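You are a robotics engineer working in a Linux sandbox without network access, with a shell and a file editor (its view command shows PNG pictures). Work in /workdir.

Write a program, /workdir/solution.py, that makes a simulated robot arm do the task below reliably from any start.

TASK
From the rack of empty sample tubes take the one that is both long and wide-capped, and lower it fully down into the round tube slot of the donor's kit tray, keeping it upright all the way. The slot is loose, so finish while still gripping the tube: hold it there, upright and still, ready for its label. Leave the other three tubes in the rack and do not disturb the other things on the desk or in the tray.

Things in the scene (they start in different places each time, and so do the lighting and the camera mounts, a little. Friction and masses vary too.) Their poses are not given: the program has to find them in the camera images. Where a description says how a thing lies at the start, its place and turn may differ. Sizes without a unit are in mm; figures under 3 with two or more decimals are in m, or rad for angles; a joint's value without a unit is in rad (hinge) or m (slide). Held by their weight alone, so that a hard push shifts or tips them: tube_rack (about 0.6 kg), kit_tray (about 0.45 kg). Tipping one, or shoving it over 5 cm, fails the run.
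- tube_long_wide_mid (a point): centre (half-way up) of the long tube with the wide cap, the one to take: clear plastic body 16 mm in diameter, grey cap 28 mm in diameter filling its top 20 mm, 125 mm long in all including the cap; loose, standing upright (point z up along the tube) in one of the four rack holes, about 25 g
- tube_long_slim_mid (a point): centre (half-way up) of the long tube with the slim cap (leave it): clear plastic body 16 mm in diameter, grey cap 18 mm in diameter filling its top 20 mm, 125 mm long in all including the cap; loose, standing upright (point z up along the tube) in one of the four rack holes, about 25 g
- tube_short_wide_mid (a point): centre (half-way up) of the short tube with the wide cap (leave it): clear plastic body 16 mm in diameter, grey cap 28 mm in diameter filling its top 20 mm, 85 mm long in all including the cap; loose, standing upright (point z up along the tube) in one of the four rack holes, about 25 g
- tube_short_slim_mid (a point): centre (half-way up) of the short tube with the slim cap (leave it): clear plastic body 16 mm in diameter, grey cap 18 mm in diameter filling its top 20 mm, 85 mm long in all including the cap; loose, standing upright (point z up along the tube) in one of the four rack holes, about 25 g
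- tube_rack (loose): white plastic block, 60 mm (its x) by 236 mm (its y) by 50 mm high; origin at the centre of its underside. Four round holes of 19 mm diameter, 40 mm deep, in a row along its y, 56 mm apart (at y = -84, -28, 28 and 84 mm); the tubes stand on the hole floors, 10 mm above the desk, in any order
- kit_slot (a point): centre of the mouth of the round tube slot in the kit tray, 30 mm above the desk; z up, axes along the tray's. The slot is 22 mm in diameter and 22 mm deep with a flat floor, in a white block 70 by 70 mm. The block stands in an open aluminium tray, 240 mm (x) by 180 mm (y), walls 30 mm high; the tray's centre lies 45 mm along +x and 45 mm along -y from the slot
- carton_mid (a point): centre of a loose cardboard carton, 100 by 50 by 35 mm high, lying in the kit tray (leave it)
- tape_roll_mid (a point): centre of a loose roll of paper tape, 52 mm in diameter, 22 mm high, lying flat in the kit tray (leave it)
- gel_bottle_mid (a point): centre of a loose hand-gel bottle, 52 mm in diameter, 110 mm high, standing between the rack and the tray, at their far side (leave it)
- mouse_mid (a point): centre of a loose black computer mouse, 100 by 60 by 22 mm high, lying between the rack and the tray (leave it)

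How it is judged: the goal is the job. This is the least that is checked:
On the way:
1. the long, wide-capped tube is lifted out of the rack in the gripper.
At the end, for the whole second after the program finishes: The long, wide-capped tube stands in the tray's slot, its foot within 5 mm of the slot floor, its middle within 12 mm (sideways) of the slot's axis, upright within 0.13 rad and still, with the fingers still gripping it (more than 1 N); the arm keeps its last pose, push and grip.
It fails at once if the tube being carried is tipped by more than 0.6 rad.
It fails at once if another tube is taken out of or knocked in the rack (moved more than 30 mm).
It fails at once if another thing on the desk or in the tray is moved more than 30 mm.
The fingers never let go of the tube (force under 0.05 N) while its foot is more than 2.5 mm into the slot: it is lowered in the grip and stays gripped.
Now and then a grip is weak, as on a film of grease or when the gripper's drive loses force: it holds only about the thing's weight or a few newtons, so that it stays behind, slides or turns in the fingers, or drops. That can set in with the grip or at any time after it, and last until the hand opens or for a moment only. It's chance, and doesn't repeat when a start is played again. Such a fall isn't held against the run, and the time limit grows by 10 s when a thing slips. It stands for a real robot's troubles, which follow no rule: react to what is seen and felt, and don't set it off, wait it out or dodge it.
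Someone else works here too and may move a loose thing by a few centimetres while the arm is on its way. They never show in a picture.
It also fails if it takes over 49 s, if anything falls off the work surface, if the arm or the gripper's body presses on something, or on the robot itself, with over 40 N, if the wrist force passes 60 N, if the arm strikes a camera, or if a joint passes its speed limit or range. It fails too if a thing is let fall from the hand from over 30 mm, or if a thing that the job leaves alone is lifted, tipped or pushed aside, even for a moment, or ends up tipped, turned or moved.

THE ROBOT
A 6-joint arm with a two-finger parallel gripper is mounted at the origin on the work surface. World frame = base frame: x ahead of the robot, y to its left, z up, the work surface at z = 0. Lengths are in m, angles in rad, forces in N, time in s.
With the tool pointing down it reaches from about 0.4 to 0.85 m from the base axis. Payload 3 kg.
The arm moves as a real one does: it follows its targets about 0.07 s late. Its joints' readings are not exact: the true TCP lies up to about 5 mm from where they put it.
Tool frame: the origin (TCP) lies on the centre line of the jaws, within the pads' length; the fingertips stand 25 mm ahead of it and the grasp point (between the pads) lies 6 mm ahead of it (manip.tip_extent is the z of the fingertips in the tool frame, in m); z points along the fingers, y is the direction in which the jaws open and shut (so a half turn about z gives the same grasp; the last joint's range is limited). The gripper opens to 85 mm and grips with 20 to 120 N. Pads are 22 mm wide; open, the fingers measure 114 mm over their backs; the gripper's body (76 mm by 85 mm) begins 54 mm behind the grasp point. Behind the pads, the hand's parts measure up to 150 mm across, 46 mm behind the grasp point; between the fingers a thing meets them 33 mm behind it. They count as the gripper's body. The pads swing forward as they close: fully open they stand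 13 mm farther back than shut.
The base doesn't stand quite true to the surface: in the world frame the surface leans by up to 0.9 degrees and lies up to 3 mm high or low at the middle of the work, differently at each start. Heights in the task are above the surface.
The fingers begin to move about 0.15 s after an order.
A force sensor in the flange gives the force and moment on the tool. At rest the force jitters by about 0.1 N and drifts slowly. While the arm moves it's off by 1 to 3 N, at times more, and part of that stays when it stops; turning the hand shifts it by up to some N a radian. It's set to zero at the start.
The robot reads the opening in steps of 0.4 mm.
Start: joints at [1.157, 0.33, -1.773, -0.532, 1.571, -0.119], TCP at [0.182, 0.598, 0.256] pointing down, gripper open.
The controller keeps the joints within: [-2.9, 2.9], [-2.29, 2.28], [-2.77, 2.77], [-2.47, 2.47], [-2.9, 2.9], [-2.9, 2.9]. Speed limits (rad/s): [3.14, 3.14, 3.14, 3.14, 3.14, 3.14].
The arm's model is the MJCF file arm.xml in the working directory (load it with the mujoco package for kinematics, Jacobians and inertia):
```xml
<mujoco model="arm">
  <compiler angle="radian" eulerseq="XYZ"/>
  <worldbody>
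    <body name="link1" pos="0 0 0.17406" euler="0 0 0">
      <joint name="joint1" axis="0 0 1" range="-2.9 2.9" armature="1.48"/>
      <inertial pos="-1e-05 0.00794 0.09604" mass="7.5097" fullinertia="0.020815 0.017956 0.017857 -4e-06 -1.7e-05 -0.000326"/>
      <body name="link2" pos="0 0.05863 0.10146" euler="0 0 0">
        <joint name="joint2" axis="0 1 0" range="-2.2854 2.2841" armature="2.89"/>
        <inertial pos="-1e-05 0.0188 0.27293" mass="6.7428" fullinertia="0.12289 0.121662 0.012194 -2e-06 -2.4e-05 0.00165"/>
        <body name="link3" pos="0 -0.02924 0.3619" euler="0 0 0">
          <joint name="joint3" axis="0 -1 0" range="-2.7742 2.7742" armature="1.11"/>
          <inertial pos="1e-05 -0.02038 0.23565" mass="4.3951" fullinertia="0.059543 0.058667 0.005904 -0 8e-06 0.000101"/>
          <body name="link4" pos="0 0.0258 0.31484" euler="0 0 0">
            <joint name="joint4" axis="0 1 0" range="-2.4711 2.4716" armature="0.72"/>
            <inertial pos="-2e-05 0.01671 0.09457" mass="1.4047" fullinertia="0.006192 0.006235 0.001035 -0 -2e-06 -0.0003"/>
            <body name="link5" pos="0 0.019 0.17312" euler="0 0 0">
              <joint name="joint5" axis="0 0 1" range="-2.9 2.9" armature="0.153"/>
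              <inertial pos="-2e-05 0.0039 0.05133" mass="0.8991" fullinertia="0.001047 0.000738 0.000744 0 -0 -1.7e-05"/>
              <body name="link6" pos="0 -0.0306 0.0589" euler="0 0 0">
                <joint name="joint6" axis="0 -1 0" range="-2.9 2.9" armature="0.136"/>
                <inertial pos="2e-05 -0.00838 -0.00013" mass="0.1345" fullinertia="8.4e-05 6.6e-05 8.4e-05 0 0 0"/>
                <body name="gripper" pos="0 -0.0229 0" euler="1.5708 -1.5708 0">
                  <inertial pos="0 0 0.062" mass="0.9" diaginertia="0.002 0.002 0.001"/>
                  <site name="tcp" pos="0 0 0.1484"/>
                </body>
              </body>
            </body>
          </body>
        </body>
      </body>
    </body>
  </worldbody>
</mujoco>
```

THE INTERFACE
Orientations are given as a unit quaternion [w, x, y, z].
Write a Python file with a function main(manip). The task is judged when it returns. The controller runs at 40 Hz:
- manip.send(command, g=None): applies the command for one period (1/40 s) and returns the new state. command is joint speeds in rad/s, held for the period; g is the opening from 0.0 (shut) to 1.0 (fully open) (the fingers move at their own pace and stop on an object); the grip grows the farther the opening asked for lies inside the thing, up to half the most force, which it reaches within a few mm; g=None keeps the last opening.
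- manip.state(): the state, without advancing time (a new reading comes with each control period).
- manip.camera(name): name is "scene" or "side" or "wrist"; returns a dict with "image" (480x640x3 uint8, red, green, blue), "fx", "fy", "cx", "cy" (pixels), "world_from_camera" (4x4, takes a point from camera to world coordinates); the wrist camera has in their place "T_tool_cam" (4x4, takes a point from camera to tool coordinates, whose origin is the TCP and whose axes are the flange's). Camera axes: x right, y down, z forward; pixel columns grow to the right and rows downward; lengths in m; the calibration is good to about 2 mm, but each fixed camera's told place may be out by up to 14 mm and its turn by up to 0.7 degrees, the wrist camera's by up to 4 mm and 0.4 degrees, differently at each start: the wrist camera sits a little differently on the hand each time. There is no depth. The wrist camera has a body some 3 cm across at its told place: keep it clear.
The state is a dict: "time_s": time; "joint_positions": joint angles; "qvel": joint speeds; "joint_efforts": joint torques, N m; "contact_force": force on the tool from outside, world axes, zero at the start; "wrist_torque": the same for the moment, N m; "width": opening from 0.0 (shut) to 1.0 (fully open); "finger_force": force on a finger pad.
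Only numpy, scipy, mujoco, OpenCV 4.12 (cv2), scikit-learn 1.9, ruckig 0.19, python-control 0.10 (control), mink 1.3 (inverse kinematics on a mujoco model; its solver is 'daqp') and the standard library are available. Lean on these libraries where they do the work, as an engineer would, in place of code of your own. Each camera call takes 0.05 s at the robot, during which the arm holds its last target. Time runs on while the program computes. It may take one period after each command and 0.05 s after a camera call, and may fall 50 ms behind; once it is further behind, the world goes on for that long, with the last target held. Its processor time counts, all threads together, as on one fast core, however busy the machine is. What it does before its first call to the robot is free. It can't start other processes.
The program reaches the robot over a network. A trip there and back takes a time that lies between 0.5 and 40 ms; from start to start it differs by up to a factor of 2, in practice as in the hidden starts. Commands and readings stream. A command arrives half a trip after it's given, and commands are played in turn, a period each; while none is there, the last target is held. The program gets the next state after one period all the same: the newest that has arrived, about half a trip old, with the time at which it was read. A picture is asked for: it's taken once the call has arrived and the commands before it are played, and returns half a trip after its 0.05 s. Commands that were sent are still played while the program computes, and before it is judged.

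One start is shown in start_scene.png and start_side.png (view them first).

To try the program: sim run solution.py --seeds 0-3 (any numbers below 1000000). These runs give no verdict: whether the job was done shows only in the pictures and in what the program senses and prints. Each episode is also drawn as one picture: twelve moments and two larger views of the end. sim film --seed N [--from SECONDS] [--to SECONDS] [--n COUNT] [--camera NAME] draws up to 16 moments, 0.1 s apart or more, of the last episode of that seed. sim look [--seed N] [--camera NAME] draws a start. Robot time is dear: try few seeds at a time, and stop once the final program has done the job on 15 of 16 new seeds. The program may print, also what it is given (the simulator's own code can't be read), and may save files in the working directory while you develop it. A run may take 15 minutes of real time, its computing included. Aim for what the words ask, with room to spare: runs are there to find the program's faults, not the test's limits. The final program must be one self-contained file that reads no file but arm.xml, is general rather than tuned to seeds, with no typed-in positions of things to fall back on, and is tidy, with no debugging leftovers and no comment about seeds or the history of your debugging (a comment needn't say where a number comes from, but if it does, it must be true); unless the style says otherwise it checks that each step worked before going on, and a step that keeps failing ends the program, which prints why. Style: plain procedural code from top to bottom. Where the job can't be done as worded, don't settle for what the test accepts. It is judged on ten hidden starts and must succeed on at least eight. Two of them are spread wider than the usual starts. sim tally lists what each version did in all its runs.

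View /workdir/start_scene.png

View /workdir/start_side.png

```bash
cd /workdir; ls -la; sim --help; nproc; cat arm.xml | head -5
```

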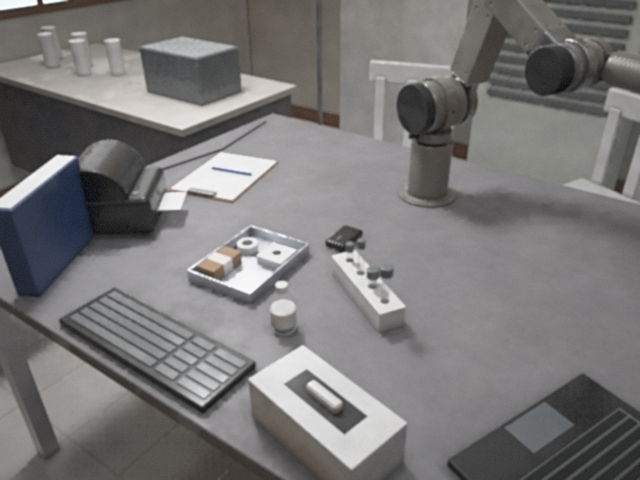

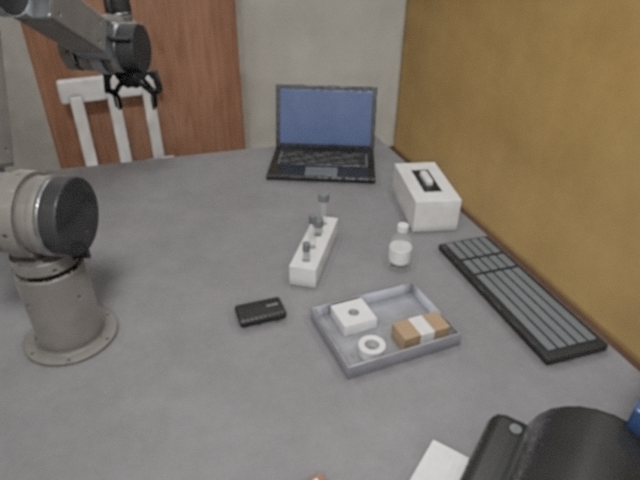

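```text
total 756
drwxr-xr-x  3 agent agent   4096 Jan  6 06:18 .
drwxr-xr-x 23 root  root    4096 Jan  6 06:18 ..
-rw-r--r--  1 agent agent   2090 Jan  1  1970 arm.xml
drwxr-xr-x  2 agent agent   4096 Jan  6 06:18 pics
-rw-r--r--  1 agent agent 391823 Jan  1  1970 start_scene.png
-rw-r--r--  1 agent agent 363541 Jan  1  1970 start_side.png
usage: sim [-h] {run,look,film,tally} ...

positional arguments:
  {run,look,film,tally}

options:
  -h, --help            show this help message and exit
4
<mujoco model="arm">
  <compiler angle="radian" eulerseq="XYZ"/>
  <worldbody>
    <body name="link1" pos="0 0 0.17406" euler="0 0 0">
      <joint name="joint1" axis="0 0 1" range="-2.9 2.9" armature="1.48"/>
```

```bash
cd /workdir; sim run --help; sim look --help; sim film --help; ls pics; for s in 1 2 3; do sim look --seed $s; done; sim look --seed 1 --camera wrist; ls pics
```

```text
usage: sim run [-h] [--seeds SEEDS] [--film] program

positional arguments:
  program

options:
  -h, --help     show this help message and exit
  --seeds SEEDS
  --film
usage: sim look [-h] [--seed SEED] [--camera CAMERA]

options:
  -h, --help       show this help message and exit
  --seed SEED
  --camera CAMERA
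usage: sim film [-h] [--seed SEED] [--from START] [--to STOP] [--n N]
                [--camera CAMERA]

options:
  -h, --help       show this help message and exit
  --seed SEED
  --from START
  --to STOP
  --n N
  --camera CAMERA
picture: /workdir/pics/look_1.png
picture: /workdir/pics/look_2.png
picture: /workdir/pics/look_3.png
picture: /workdir/pics/look_4.png
look_1.png
look_2.png
look_3.png
look_4.png
```

View /workdir/pics/look_1.png

View /workdir/pics/look_2.png

View /workdir/pics/look_3.png

View /workdir/pics/look_4.png

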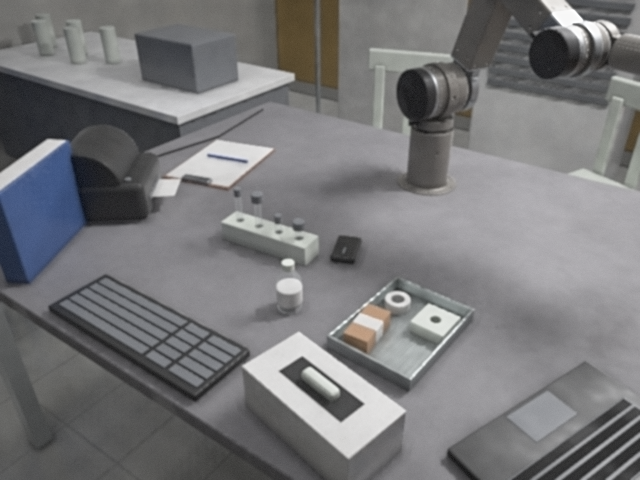

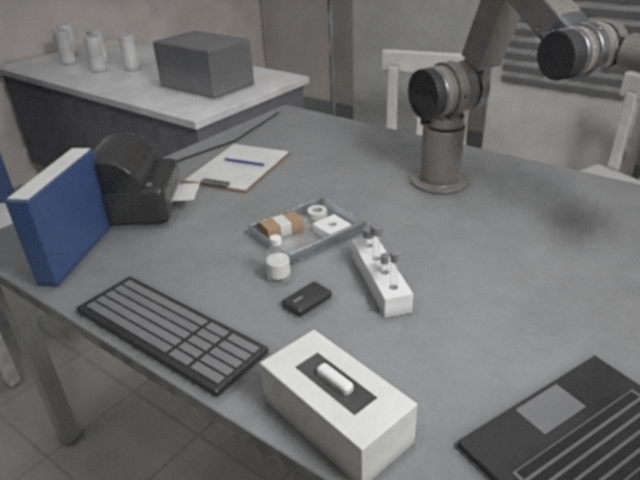

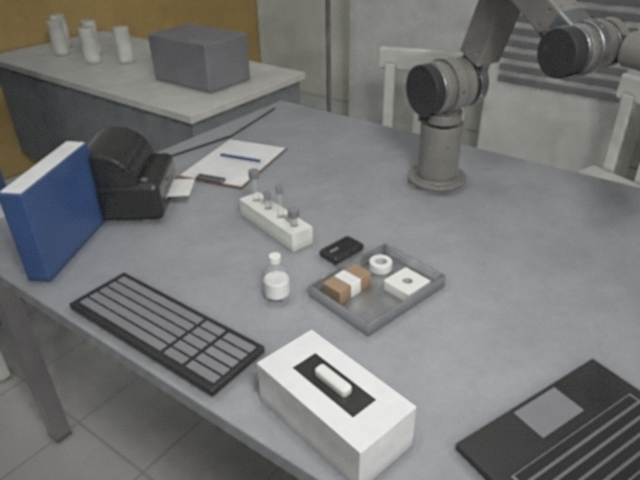

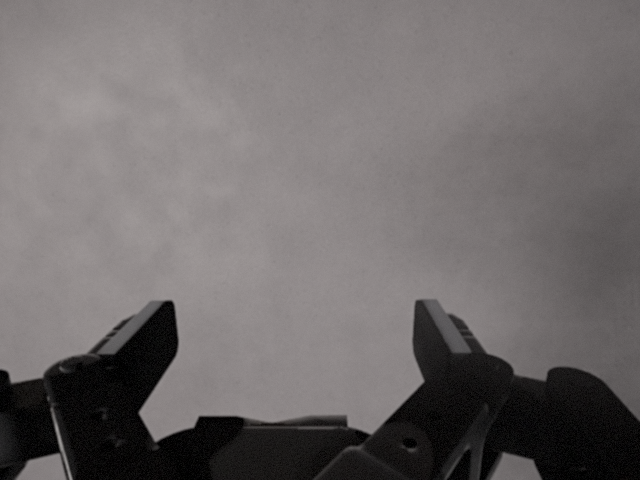

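```bash
cd /workdir; mkdir -p data; cat > e0.py <<'E'
import numpy as np, mujoco
def main(manip):
    np.set_printoptions(precision=4,suppress=True)
    s=manip.state(); print(s, manip.tip_extent, [a for a in dir(manip) if a[0]!='_'])
    for n in ['scene','side','wrist']:
        c=manip.camera(n); print(n,{k:v for k,v in c.items() if k!='image'})
    m=mujoco.MjModel.from_xml_path('arm.xml'); d=mujoco.MjData(m)
    d.qpos[:]=s['joint_positions']; mujoco.mj_kinematics(m,d); print(d.site_xpos, d.site_xmat.reshape(3,3))
E
sim run e0.py --seeds 1
```

```text
seed 1: ran (1.48 s)
  peaks (forces smoothed over 0.04 s; joint_speed as a share of its limit): {'wrist_N': 0.02, 'joint_speed': 0.0}
  printed:
    {'time_s': 0.0, 'joint_positions': array([ 1.1572,  0.3304, -1.7733, -0.5317,  1.5708, -0.119 ]), 'qvel': array([-0.0001,  0.0003, -0.0014, -0.0001,  0.002 ,  0.0018]), 'joint_efforts': array([ -0.4416, -37.5303,  28.2258,  -5.6832,   0.026 ,   0.0374]), 'contact_force': array([0., 0., 0.]), 'wrist_torque': array([0.0104, 0.0069, 0.0039]), 'finger_force': 0.0, 'width': 1.0004683840749413} 0.025 ['IKError', 'camera', 'send', 'state', 'tip_extent']
    scene {'fx': 571.2354438035809, 'fy': 571.2354438035809, 'cx': 334.8239419845858, 'cy': 244.90788694009044, 'world_from_camera': array([[-0.5699,  0.4273, -0.7019,  1.4093],
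           [ 0.8216,  0.3127, -0.4766,  0.6335],
           [ 0.0159, -0.8483, -0.5293,  0.7156],
           [ 0.    ,  0.    ,  0.    ,  1.    ]])}
    side {'fx': 524.852171296524, 'fy': 524.852171296524, 'cx': 322.1345015023454, 'cy': 248.88106958321316, 'world_from_camera': array([[ 0.9332, -0.2307,  0.2757,  0.22  ],
           [-0.3576, -0.5173,  0.7775, -0.8713],
           [-0.0368, -0.8241, -0.5652,  0.7117],
           [ 0.    ,  0.    ,  0.    ,  1.    ]])}
    wrist {'fx': 392.19472270357863, 'fy': 392.19472270357863, 'cx': 325.45168727924994, 'cy': 235.30093433631777, 'T_tool_cam': array([[ 0.0005, -0.9652, -0.2614,  0.0658],
           [ 1.    ,  0.0001,  0.0015,  0.0078],
           [-0.0014, -0.2614,  0.9652, -0.1176],
           [ 0.    ,  0.    ,  0.    ,  1.    ]])}
    [[0.1814 0.5979 0.2557]] [[ 0.2904  0.9569 -0.0005]
     [ 0.9569 -0.2904 -0.0011]
     [-0.0012 -0.0002 -1.    ]]
1 run
```

```bash
cd /workdir; cat > lib0.py <<'E'
import numpy as np, mujoco, pickle, cv2
from scipy.spatial.transform import Rotation as Rot
M=mujoco.MjModel.from_xml_path('arm.xml'); D=mujoco.MjData(M)
def fk(q):
    D.qpos[:]=q; mujoco.mj_kinematics(M,D); T=np.eye(4); T[:3,:3]=D.site_xmat[0].reshape(3,3); T[:3,3]=D.site_xpos[0]; return T
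def down(p,yaw):
    c,s=np.cos(yaw),np.sin(yaw); T=np.eye(4); T[:3,:3]=[[c,s,0],[s,-c,0],[0,0,-1]]; T[:3,3]=p; return T
def ik(T,q):
    q=q.copy(); J=np.zeros((6,6))
    for i in range(50):
        F=fk(q); e=np.r_[T[:3,3]-F[:3,3],Rot.from_matrix(T[:3,:3]@F[:3,:3].T).as_rotvec()]
        if np.abs(e).max()<1e-6: break
        mujoco.mj_comPos(M,D); mujoco.mj_jacSite(M,D,J[:3],J[3:],0)
        dq=np.linalg.solve(J.T@J+1e-6*np.eye(6),J.T@e); q+=dq/max(1,np.abs(dq).max()/0.3)
    return q
E
cat > e1.py <<E
$(cat lib0.py)
def main(manip):
    np.set_printoptions(precision=4,suppress=True)
    q=manip.state()['joint_positions'].copy(); shots=[]
    def snap(n):
        c=manip.camera(n); c['q']=manip.state()['joint_positions']; c['name']=n; shots.append(c)
    def go(p,yaw,T):
        nonlocal q
        q1=ik(down(p,yaw),q); n=int(T*40); q0=q.copy()
        for i in range(1,n+1):
            u=i/n; qn=q0+(q1-q0)*u**3*(10-15*u+6*u*u); s=manip.send((qn-q)*40); q=qn
        for i in range(16):
            s=manip.send(np.zeros(6))
            if i%4==3: print(i,(s['joint_positions']-q)*1e3,s['contact_force'])
    snap('scene');snap('side')
    go([0.6,0,0.45],0,2.0); snap('wrist')
    for y in (0.16,-0.16):
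        go([0.58,y,0.25],0,1.3); snap('wrist')
    import time
    pickle.dump(shots,open('data/e1_%d.pkl'%int(shots[0]['fx']*1000),'wb'))
E
sim run e1.py --seeds 1-2; ls data
```

```text
seed 1: ran (7.42 s)
  peaks (forces smoothed over 0.04 s; joint_speed as a share of its limit): {'wrist_N': 1.38, 'joint_speed': 0.38}
  printed:
    3 [ 0.1654  0.3572 -0.0699 -0.8668  0.0082  0.8213] [-8.9264  0.0544 -0.4593]
    7 [ 0.1616  0.0157  0.0716 -0.6651  0.0076  0.5354] [-8.7664  0.4887 -0.2084]
    11 [ 0.162  -0.2061  0.1906 -0.5405  0.0077  0.351 ] [-8.8999  0.3274 -0.2811]
    15 [ 0.1624 -0.3333  0.2654 -0.4617  0.0084  0.2259] [-9.1098  0.3001 -0.3199]
    3 [-2.9817 -3.4739  2.7115  1.6212  0.0091 -1.5254] [-9.0748  0.2002  0.0786]
    7 [-1.8237 -2.2481  1.8729  0.8778  0.0078 -0.9769] [-8.9335  0.0735  0.0502]
    11 [-1.0647 -1.4715  1.2944  0.435   0.0053 -0.6384] [-8.8215 -0.1026  0.0831]
    15 [-0.6112 -1.0237  0.9349  0.1529  0.0059 -0.4171] [-8.8944  0.0485 -0.1134]
    3 [ 1.45   -0.5979  0.4489 -0.2814  0.0029  1.0279] [-8.8068  0.5861  0.0036]
    7 [ 0.9416 -0.5955  0.448  -0.2825  0.0068  0.6277] [-8.928   0.2954  0.0636]
    11 [ 0.5086 -0.5947  0.4473 -0.2821  0.0067  0.4057] [-9.1596  0.4425 -0.1184]
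    15 [ 0.1901 -0.5975  0.4489 -0.2789  0.0069  0.2681] [-8.9419  0.3723  0.1348]
seed 2: ran (7.42 s)
  peaks (forces smoothed over 0.04 s; joint_speed as a share of its limit): {'wrist_N': 1.39, 'joint_speed': 0.38}
  printed:
    3 [ 0.4023 -0.1326 -0.0956 -0.8969  0.0091  0.8509] [-3.0027 -1.33   -0.0151]
    7 [ 0.3994 -0.251   0.0557 -0.6789  0.0109  0.5578] [-3.1228 -1.4815  0.0822]
    11 [ 0.4029 -0.3442  0.1793 -0.5544  0.0091  0.3621] [-3.2036 -1.3241 -0.0188]
    15 [ 0.4007 -0.4049  0.257  -0.4688  0.0098  0.237 ] [-3.0788 -1.4262 -0.1877]
    3 [-2.8916 -3.6073  2.7907  1.7109  0.0081 -1.588 ] [-2.5398 -1.3764  0.0874]
    7 [-1.693  -2.3338  1.9308  0.9189  0.0105 -1.0131] [-2.4454 -2.0922  0.1645]
    11 [-0.8944 -1.5267  1.3282  0.4653  0.0124 -0.6593] [-3.1879 -1.7442  0.5364]
    15 [-0.42   -1.0543  0.9541  0.1708  0.0077 -0.4327] [-2.4921 -1.6238  0.5023]
    3 [ 1.7212 -0.5998  0.4461 -0.2572  0.0071  1.0735] [-2.7177 -1.7683  0.1071]
    7 [ 1.2175 -0.599   0.4415 -0.2561  0.0079  0.6462] [-2.9275 -1.7072  0.2289]
    11 [ 0.7769 -0.5981  0.4438 -0.2546  0.012   0.4206] [-3.0395 -1.2913  0.1162]
    15 [ 0.4433 -0.5976  0.4427 -0.2539  0.0104  0.2724] [-3.1805 -1.2354  0.3193]
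seed 1 drawn, picture: /workdir/pics/film_3_1.png
seed 2 drawn, picture: /workdir/pics/film_3_2.png
2 run
e1_571235.pkl
```

```bash
cd /workdir; cat > v.py <<'E'
import pickle,sys,cv2,numpy as np
s=pickle.load(open(sys.argv[1],'rb')); idx=[int(a) for a in sys.argv[2:]] or range(len(s))
ims=[s[i]['image'][:,:,::-1] for i in idx]
if len(ims)%2: ims.append(ims[0]*0)
cv2.imwrite('v.png',np.vstack([np.hstack(ims[i:i+2]) for i in range(0,len(ims),2)]))
for i in idx: print({k:v for k,v in s[i].items() if k!='image'})
E
python v.py data/e1_571235.pkl 1 2 3 4
```

View /workdir/v.png

View /workdir/pics/film_3_1.png

```text
{'fx': 524.852171296524, 'fy': 524.852171296524, 'cx': 322.1345015023454, 'cy': 248.88106958321316, 'world_from_camera': array([[ 0.93315108, -0.23071095,  0.27568372,  0.22000736],
       [-0.35759748, -0.5172648 ,  0.77753532, -0.87133069],
       [-0.03678443, -0.82414173, -0.56518786,  0.71166035],
       [ 0.        ,  0.        ,  0.        ,  1.        ]]), 'q': array([ 1.1571994 ,  0.33038529, -1.77328386, -0.53167257,  1.57080066,
       -0.11899754]), 'name': 'side'}
{'fx': 392.19472270357863, 'fy': 392.19472270357863, 'cx': 325.45168727924994, 'cy': 235.30093433631777, 'T_tool_cam': array([[ 4.69300223e-04, -9.65232077e-01, -2.61393989e-01,
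         6.57846367e-02],
       [ 9.99998941e-01,  9.28698301e-05,  1.45243886e-03,
         7.79974272e-03],
       [-1.37766496e-03, -2.61394394e-01,  9.65231098e-01,
        -1.17550429e-01],
       [ 0.00000000e+00,  0.00000000e+00,  0.00000000e+00,
         1.00000000e+00]]), 'q': array([-0.1238034 ,  0.13554464, -1.37795113,  0.05619657,  1.57079907,
       -0.12379799]), 'name': 'wrist'}
{'fx': 392.19472270357863, 'fy': 392.19472270357863, 'cx': 325.45168727924994, 'cy': 235.30093433631777, 'T_tool_cam': array([[ 4.69300223e-04, -9.65232077e-01, -2.61393989e-01,
         6.57846367e-02],
       [ 9.99998941e-01,  9.28698301e-05,  1.45243886e-03,
         7.79974272e-03],
       [-1.37766496e-03, -2.61394394e-01,  9.65231098e-01,
        -1.17550429e-01],
       [ 0.00000000e+00,  0.00000000e+00,  0.00000000e+00,
         1.00000000e+00]]), 'q': array([ 0.14510996,  0.28148814, -1.86258146, -0.57486202,  1.57080291,
        0.14522496]), 'name': 'wrist'}
{'fx': 392.19472270357863, 'fy': 392.19472270357863, 'cx': 325.45168727924994, 'cy': 235.30093433631777, 'T_tool_cam': array([[ 4.69300223e-04, -9.65232077e-01, -2.61393989e-01,
         6.57846367e-02],
       [ 9.99998941e-01,  9.28698301e-05,  1.45243886e-03,
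         7.79974272e-03],
       [-1.37766496e-03, -2.61394394e-01,  9.65231098e-01,
        -1.17550429e-01],
       [ 0.00000000e+00,  0.00000000e+00,  0.00000000e+00,
         1.00000000e+00]]), 'q': array([-0.39274257,  0.28173234, -1.86291079, -0.57517665,  1.57079812,
       -0.39259291]), 'name': 'wrist'}
```

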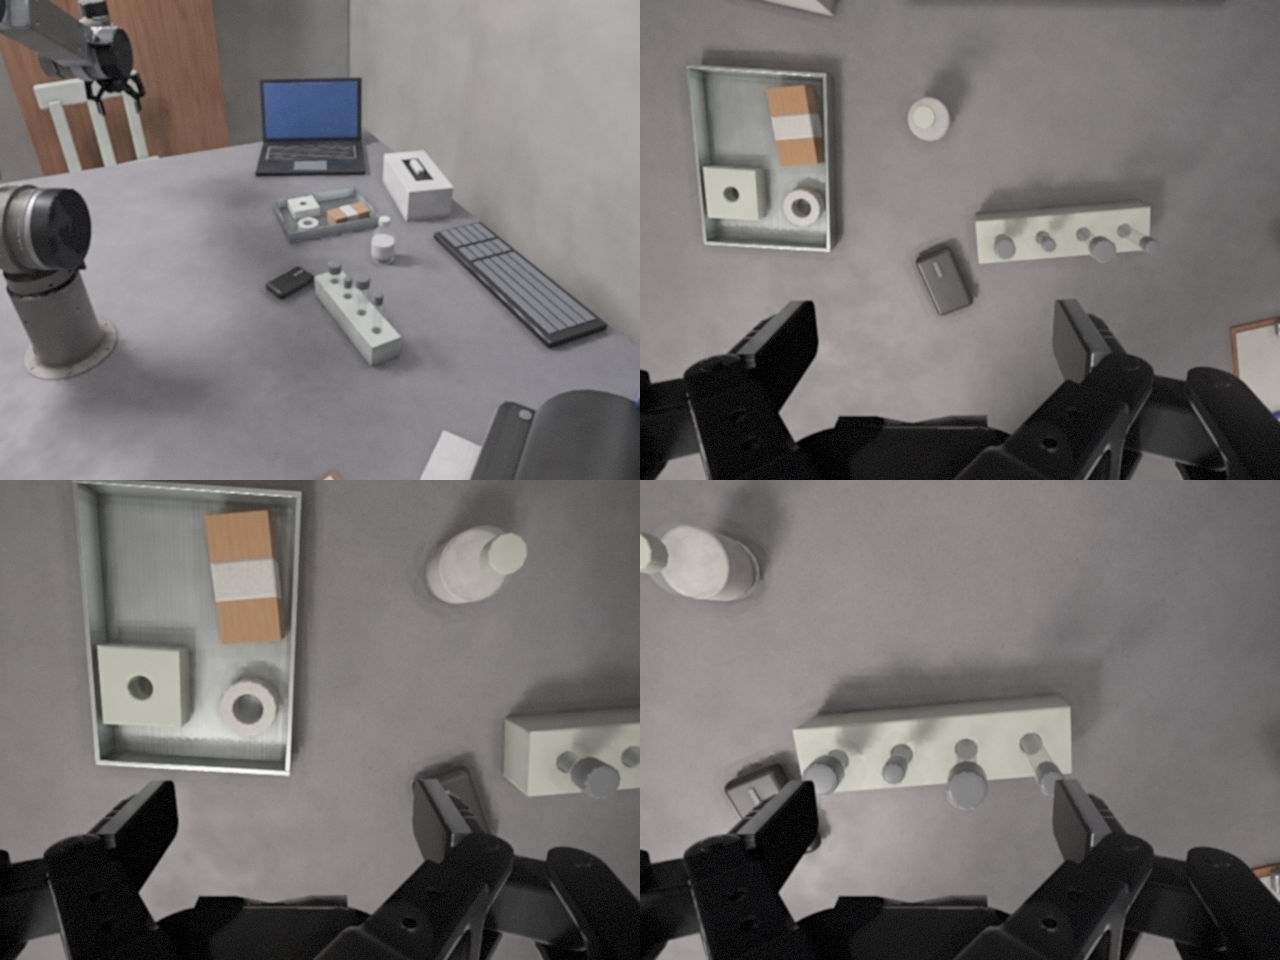

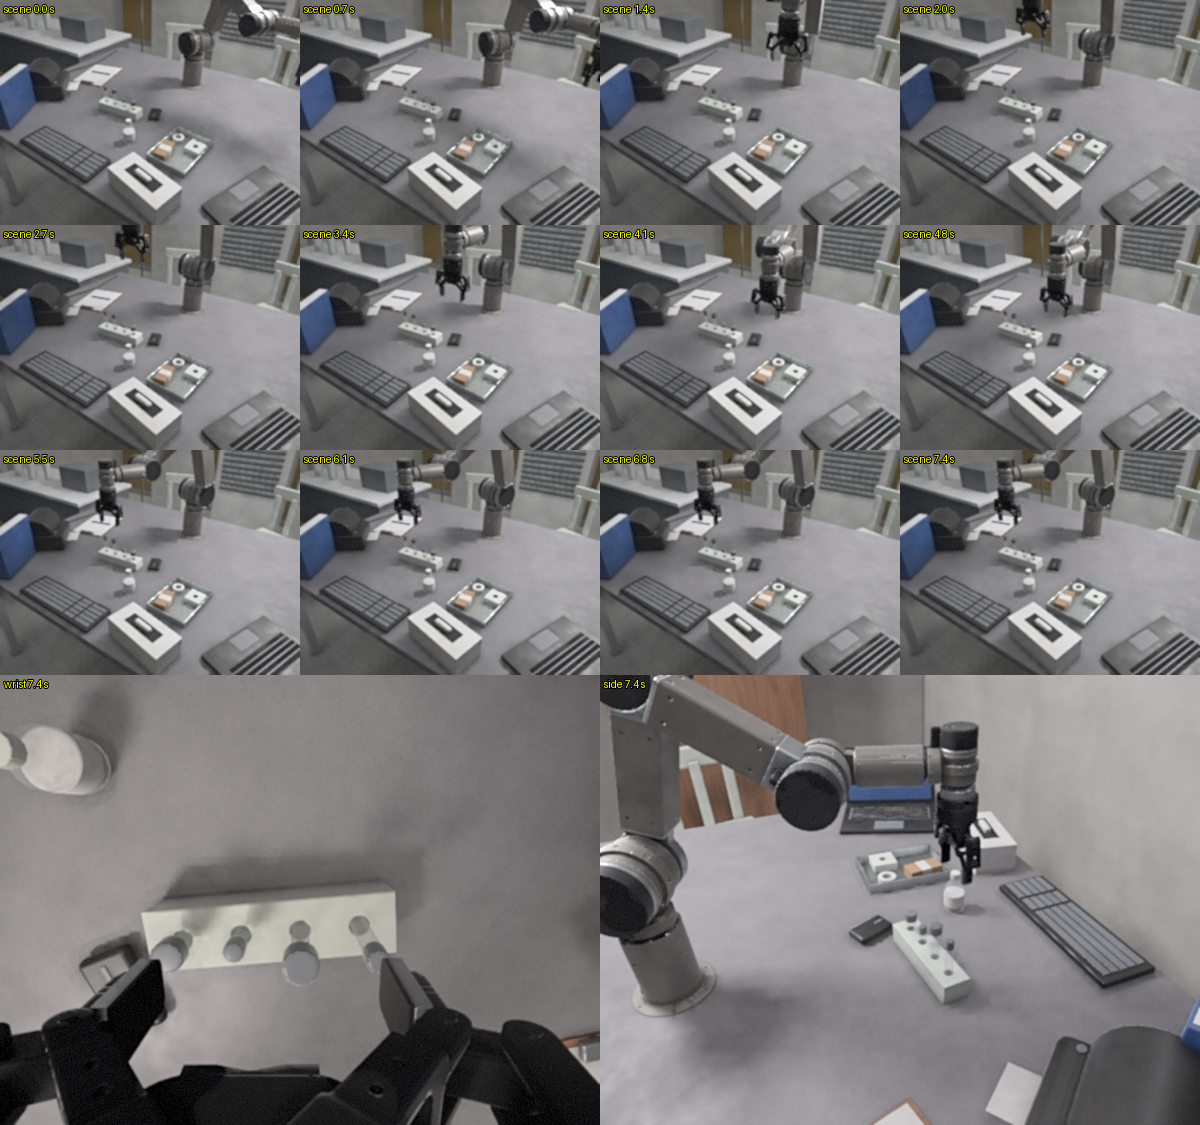

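```bash
cd /workdir; for s in $(seq 4 19); do sim look --seed $s --camera side; done | awk '{print $2}' > l.txt; python -c "
import cv2,numpy as np
ims=[cv2.imread(f.strip())[150:450,150:550] for f in open('l.txt')]
cv2.imwrite('v.png',np.vstack([np.hstack(ims[i:i+4]) for i in range(0,16,4)]))"
```

View /workdir/v.png

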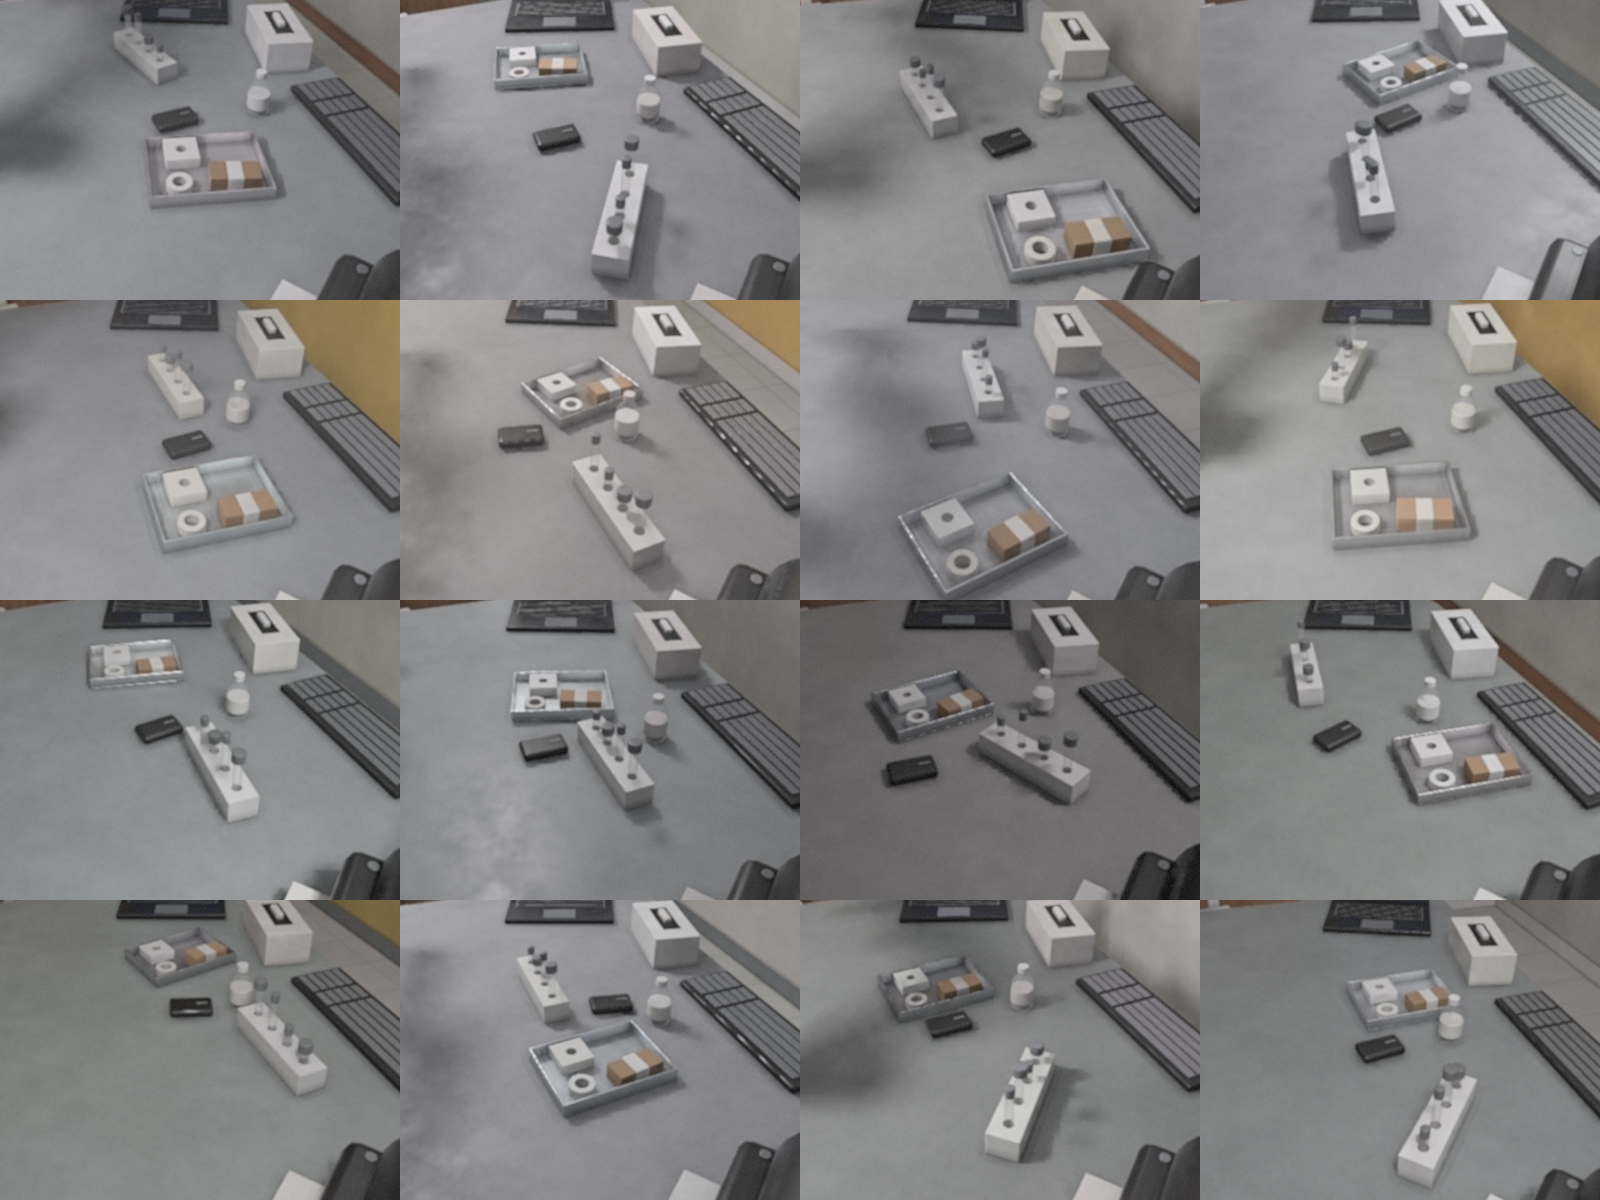

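```bash
cd /workdir; cat > vis0.py <<'E'
from scipy.optimize import least_squares
from scipy.ndimage import map_coordinates
HOLES=np.array([-0.084,-0.028,0.028,0.084])
def ring(cx,cy,r,n):
    a=np.arange(n)*2*np.pi/n; u=np.c_[np.cos(a),np.sin(a)]
    return np.c_[u*r+[cx,cy],u]
def box(cx,cy,w,h,step):
    out=[]
    for s in (-1,1):
        for t in np.linspace(-h/2,h/2,int(h/step)+2)[1:-1]: out.append([cx+s*w/2,cy+t,-s,0])
        for t in np.linspace(-w/2,w/2,int(w/step)+2)[1:-1]: out.append([cx+t,cy+s*h/2,0,-s])
    return np.array(out)
RACK=dict(top=0.05,r=0.0095,holes=HOLES,parts=[box(0,0,.06,.236,.006),np.vstack([ring(0,y,.0095,16) for y in HOLES])])
SLOT=dict(top=0.03,r=0.011,holes=[0.],parts=[box(0,0,.07,.07,.005),ring(0,0,.011,32)])
def mkview(c):
    g=cv2.cvtColor(c['image'],cv2.COLOR_RGB2GRAY).astype(np.float32)
    K=np.array([[c['fx'],0,c['cx']],[0,c['fy'],c['cy']],[0,0,1]])
    dark=(cv2.blur(g,(3,3))<0.4*np.median(g[:280])).astype(np.uint8); dark[:280]=0
    return dict(log=cv2.GaussianBlur(np.log(g+10),(0,0),0.8),K=K,tool=fk(c['q']),cam=fk(c['q'])@c['T_tool_cam'],free=1-cv2.dilate(dark,np.ones((15,15),np.uint8)),img=c['image'])
def project(v,P):
    p=((P-v['cam'][:3,3])@v['cam'][:3,:3])@v['K'].T
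    return p[...,:2]/p[...,2:]
def ground(v,uv,z):
    d=np.linalg.solve(v['K'],[*uv,1]); d=v['cam'][:3,:3]@d; o=v['cam'][:3,3]
    return o+d*(z-o[2])/d[2]
def sample(im,uv):
    s=uv.shape[:-1]; uv=uv.reshape(-1,s[-1],2).astype(np.float32)
    return cv2.remap(im,uv,None,cv2.INTER_LINEAR).reshape(s)
def search(v,model):
    z=model['top']; res=0.0015
    cs=np.array([ground(v,uv,z)[:2] for uv in ((0,0),(639,0),(0,420),(639,420))]); lo=cs.min(0); size=((cs.max(0)-lo)/res).astype(int)
    W=np.linalg.inv(v['cam']); H=v['K']@W[:3]@np.array([[res,0,lo[0]],[0,res,lo[1]],[0,0,z],[0,0,1]])
    fl=cv2.INTER_LINEAR|cv2.WARP_INVERSE_MAP
    im=cv2.GaussianBlur(cv2.warpPerspective(v['log'],H,tuple(size),flags=fl,borderMode=cv2.BORDER_REPLICATE),(0,0),1.0)
    ok=cv2.warpPerspective(v['free'],H,tuple(size),flags=fl)
    gx=cv2.Sobel(im,cv2.CV_32F,1,0)/8; gy=cv2.Sobel(im,cv2.CV_32F,0,1)/8
    k=ok/(np.hypot(gx,gy)+0.015); G=cv2.GaussianBlur(np.dstack([gx*k,gy*k]).astype(np.float32),(0,0),0.7)
    r=ring(0,0,model['r'],32); n=int(model['r']/res)+1; kern=np.zeros((2*n+1,2*n+1,2),np.float32)
    ij=np.round(r[:,:2]/res).astype(int)+n; np.add.at(kern,(ij[:,1],ij[:,0]),r[:,2:]/32)
    resp=sum(cv2.filter2D(G[...,i],-1,kern[...,i]) for i in (0,1))
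    yy,xx=np.nonzero((resp==cv2.dilate(resp,np.ones((9,9))))&(resp>0.15)); o=np.argsort(-resp[yy,xx])[:14]
    ang=np.arange(0,np.pi if len(model['holes'])>1 else np.pi/2,np.radians(1.5)); R=np.array([[np.cos(ang),-np.sin(ang)],[np.sin(ang),np.cos(ang)]]).transpose(2,0,1)
    out=[]
    for hy in model['holes']:
        pts=[((p[:,:2]-[0,hy])@R.transpose(0,2,1)/res,p[:,2:]@R.transpose(0,2,1)) for p in model['parts']]
        for x,y in zip(xx[o],yy[o]):
            sc=[ (cv2.remap(G,(p+[x,y]).astype(np.float32),None,cv2.INTER_LINEAR)*n).sum(-1).mean(-1) for p,n in pts]
            s=np.sqrt(np.clip(sc[0],0,1)*np.clip(sc[1],0,1)); i=s.argmax()
            out.append((s[i],np.r_[lo+np.array([x,y])*res-R[i]@[0,hy],z,ang[i]],sc[0][i],sc[1][i]))
    return sorted(out,key=lambda t:-t[0])
E
cat > t0.py <<E
$(cat lib0.py vis0.py)
import time,sys
np.set_printoptions(precision=4,suppress=True)
for c in pickle.load(open(sys.argv[1],'rb')):
    if c['name']!='wrist': continue
    v=mkview(c)
    for m in (RACK,SLOT):
        t=time.time(); r=search(v,m); print(round(time.time()-t,3)); [print('   ',np.round(a[0],2),a[1],np.round(a[2:],2)) for a in r[:5]]
E
python t0.py data/e1_571235.pkl
```

```text
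0.121
    0.72 [ 0.5265 -0.1417  0.05    0.0785] [0.73 0.71]
    0.72 [ 0.5267 -0.141   0.05    0.0785] [0.72 0.72]
    0.72 [ 0.5266 -0.1399  0.05    0.0785] [0.72 0.72]
    0.54 [ 0.531  -0.1957  0.05    0.0785] [0.52 0.56]
    0.54 [ 0.5311 -0.1969  0.05    0.0785] [0.51 0.56]
0.062
    0.87 [0.5793 0.3157 0.03   1.4923] [0.84 0.89]
    0.59 [ 0.5283 -0.2333  0.03    0.1047] [0.45 0.77]
    0.58 [ 0.5238 -0.1748  0.03    1.4661] [0.44 0.76]
    0.55 [ 0.5178 -0.1178  0.03    1.4923] [0.41 0.74]
    0.46 [0.5613 0.2197 0.03   1.4399] [0.24 0.88]
0.096
    0.33 [ 0.5184 -0.0279  0.05    0.0524] [0.24 0.46]
    0.33 [ 0.5184 -0.0269  0.05    0.0524] [0.24 0.45]
    0.31 [ 0.5214 -0.0839  0.05    0.0524] [0.24 0.4 ]
    0.3 [ 0.5213 -0.0828  0.05    0.0524] [0.24 0.39]
    0.3 [0.5003 0.3037 0.05   1.5708] [0.25 0.35]
0.029
    0.83 [0.5809 0.3132 0.03   1.4923] [0.77 0.9 ]
    0.47 [0.5689 0.2712 0.03   0.    ] [0.4  0.56]
    0.42 [0.5614 0.2202 0.03   1.2828] [0.22 0.8 ]
    0.35 [ 0.5164 -0.1293  0.03    0.2618] [0.2 0.6]
    0.34 [0.5794 0.2697 0.03   0.0785] [0.2  0.56]
0.088
    0.69 [ 0.528  -0.1396  0.05    0.0785] [0.65 0.73]
    0.68 [ 0.5286 -0.14    0.05    0.1047] [0.63 0.74]
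    0.68 [ 0.527  -0.1402  0.05    0.1047] [0.62 0.74]
    0.67 [ 0.5283 -0.1389  0.05    0.1047] [0.62 0.73]
    0.47 [ 0.5324 -0.1955  0.05    0.0785] [0.46 0.49]
0.036
    0.64 [ 0.5281 -0.2274  0.03    0.0262] [0.5  0.81]
    0.55 [ 0.5116 -0.0489  0.03    0.2094] [0.4  0.77]
    0.51 [ 0.5161 -0.1089  0.03    0.2356] [0.33 0.78]
    0.47 [ 0.5026 -0.1029  0.03    0.7854] [0.31 0.72]
    0.42 [ 0.5251 -0.1689  0.03    0.    ] [0.27 0.65]
```

```bash
cd /workdir; cat >> vis0.py <<'E'
def frame(p):
    T=np.eye(4); T[:3,:3]=(Rot.from_rotvec([p[4],p[5],0])*Rot.from_rotvec([0,0,p[3]])).as_matrix(); T[:3,3]=p[:3]; return T
def edges(v,P,N,reach,im='log'):
    uv=project(v,P); n=project(v,P+1e-4*N)-uv
    n/=np.linalg.norm(n,axis=1,keepdims=True)
    t=np.arange(-reach-1,reach+1.01,0.5); line=uv[:,None]+t[:,None]*n[:,None]; side=n[:,::-1]*[1,-1]
    prof=sum(sample(v[im],line+k*side[:,None]) for k in (-1,0,1))/3
    g=prof[:,2:]-prof[:,:-2]; t=t[1:-1]
    i=np.argmax(np.minimum(g,0.5*g+0.01)[:,1:-1]*np.exp(-0.5*(t[1:-1]/reach)**2),1)+1; r=np.arange(len(i))
    a,b,c=g[r,i-1],g[r,i],g[r,i+1]
    off=t[i]+0.5*np.clip(0.5*(a-c)/np.minimum(a-2*b+c,-1e-9),-1,1)
    ok=(b>0.012)&(i>1)&(i<len(t)-2)&(sample(v['free'],line).min(1)>0)
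    return uv+off[:,None]*n,n,ok
def refine(v,model,p0):
    E=np.vstack(model['parts']); P=np.c_[E[:,:2],np.zeros(len(E))]; N=np.c_[E[:,2:],np.zeros(len(E))]; hole=np.arange(len(E))>=len(model['parts'][0])
    x=np.r_[p0[:4],0,0,0,0]
    def pts(x):
        T=frame(x); return (P+N*np.where(hole,x[6],x[7])[:,None])@T[:3,:3].T+T[:3,3],N@T[:3,:3].T
    for reach in (6,3,2):
        uv,n,ok=edges(v,*pts(x),reach)
        f=lambda x: np.r_[(((project(v,pts(x)[0])-uv)*n).sum(1))[ok]/0.4,(x[2]-model['top'])/0.01,x[4:6]/0.015,x[6]/0.001,x[7]/0.0002]
        x=least_squares(f,x,loss='cauchy',x_scale=[1e-3]*3+[1e-2]*3+[1e-3]*2,max_nfev=8).x
    r=f(x)[:-5]*0.4
    return x,np.sum(np.abs(r)<0.8)/len(E),np.median(np.abs(r)),uv[ok]
def capedge(v,c,r,up=np.array([0,0,1.])):
    """silhouette points of a cap with top centre c"""
    R=ring(0,0,r,40); N=np.c_[R[:,2:],np.zeros(40)]; ray=c-v['cam'][:3,3]
    P=c+N*r; near=((P-v['cam'][:3,3])*N).sum(1)<0
    return P-np.outer(near,up)*0.02,N
def capscore(v,c,r):
    P,N=capedge(v,c,r); uv=project(v,P); n=project(v,P+1e-4*N)-uv; n/=np.linalg.norm(n,axis=1,keepdims=True)
    s=np.arange(-4,4.1,1); sh=np.stack(np.meshgrid(s,s),-1).reshape(-1,1,2)
    d=sample(v['log'],uv+sh+1.5*n)-sample(v['log'],uv+sh-1.5*n)
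    sc=(np.where(d>0,d,-0.5*d)/(np.abs(d)+0.06)*sample(v['free'],uv+sh)).mean(1)
    return sc.max()
KINDS=[(.135,.014),(.135,.009),(.095,.014),(.095,.009)]
def table(v,x):
    T=frame(x)
    return np.array([[capscore(v,(T@[0,y,h-.05,1])[:3],r) for h,r in KINDS] for y in HOLES])
E
cat > t0.py <<E
$(cat lib0.py vis0.py)
import time,sys
np.set_printoptions(precision=4,suppress=True)
for c in pickle.load(open(sys.argv[1],'rb')):
    if c['name']!='wrist': continue
    v=mkview(c)
    for m in (RACK,SLOT):
        r=search(v,m)[0]
        if r[0]<.66: continue
        t=time.time(); x=refine(v,m,r[1]); print(round(time.time()-t,3),x[:3])
        if m is RACK: print(table(v,x[0]).round(2))
E
python t0.py data/e1_571235.pkl
```

```text
0.06 (array([ 0.525 , -0.142 ,  0.0469,  0.0882, -0.0066, -0.0042,  0.0001,
       -0.0007]), np.float64(0.8765432098765432), np.float64(0.08665663736093444))
[[0.32 0.5  0.43 0.57]
 [0.61 0.48 0.56 0.63]
 [0.31 0.37 0.56 0.75]
 [0.32 0.3  0.78 0.52]]
0.042 (array([ 0.5811,  0.3123,  0.0355,  1.5068,  0.0074,  0.01  , -0.0014,
       -0.0001]), np.float64(0.9659090909090909), np.float64(0.11535843637206986))
0.037 (array([ 0.5801,  0.3148,  0.029 ,  1.5018,  0.0167,  0.0007, -0.0005,
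       -0.    ]), np.float64(0.9431818181818182), np.float64(0.1775976951699493))
0.052 (array([ 0.5276, -0.1407,  0.0494,  0.0876, -0.004 ,  0.0015,  0.0002,
       -0.0004]), np.float64(0.808641975308642), np.float64(0.1264437148441921))
[[0.23 0.44 0.43 0.53]
 [0.53 0.38 0.43 0.5 ]
 [0.2  0.2  0.37 0.66]
 [0.14 0.05 0.49 0.45]]
```

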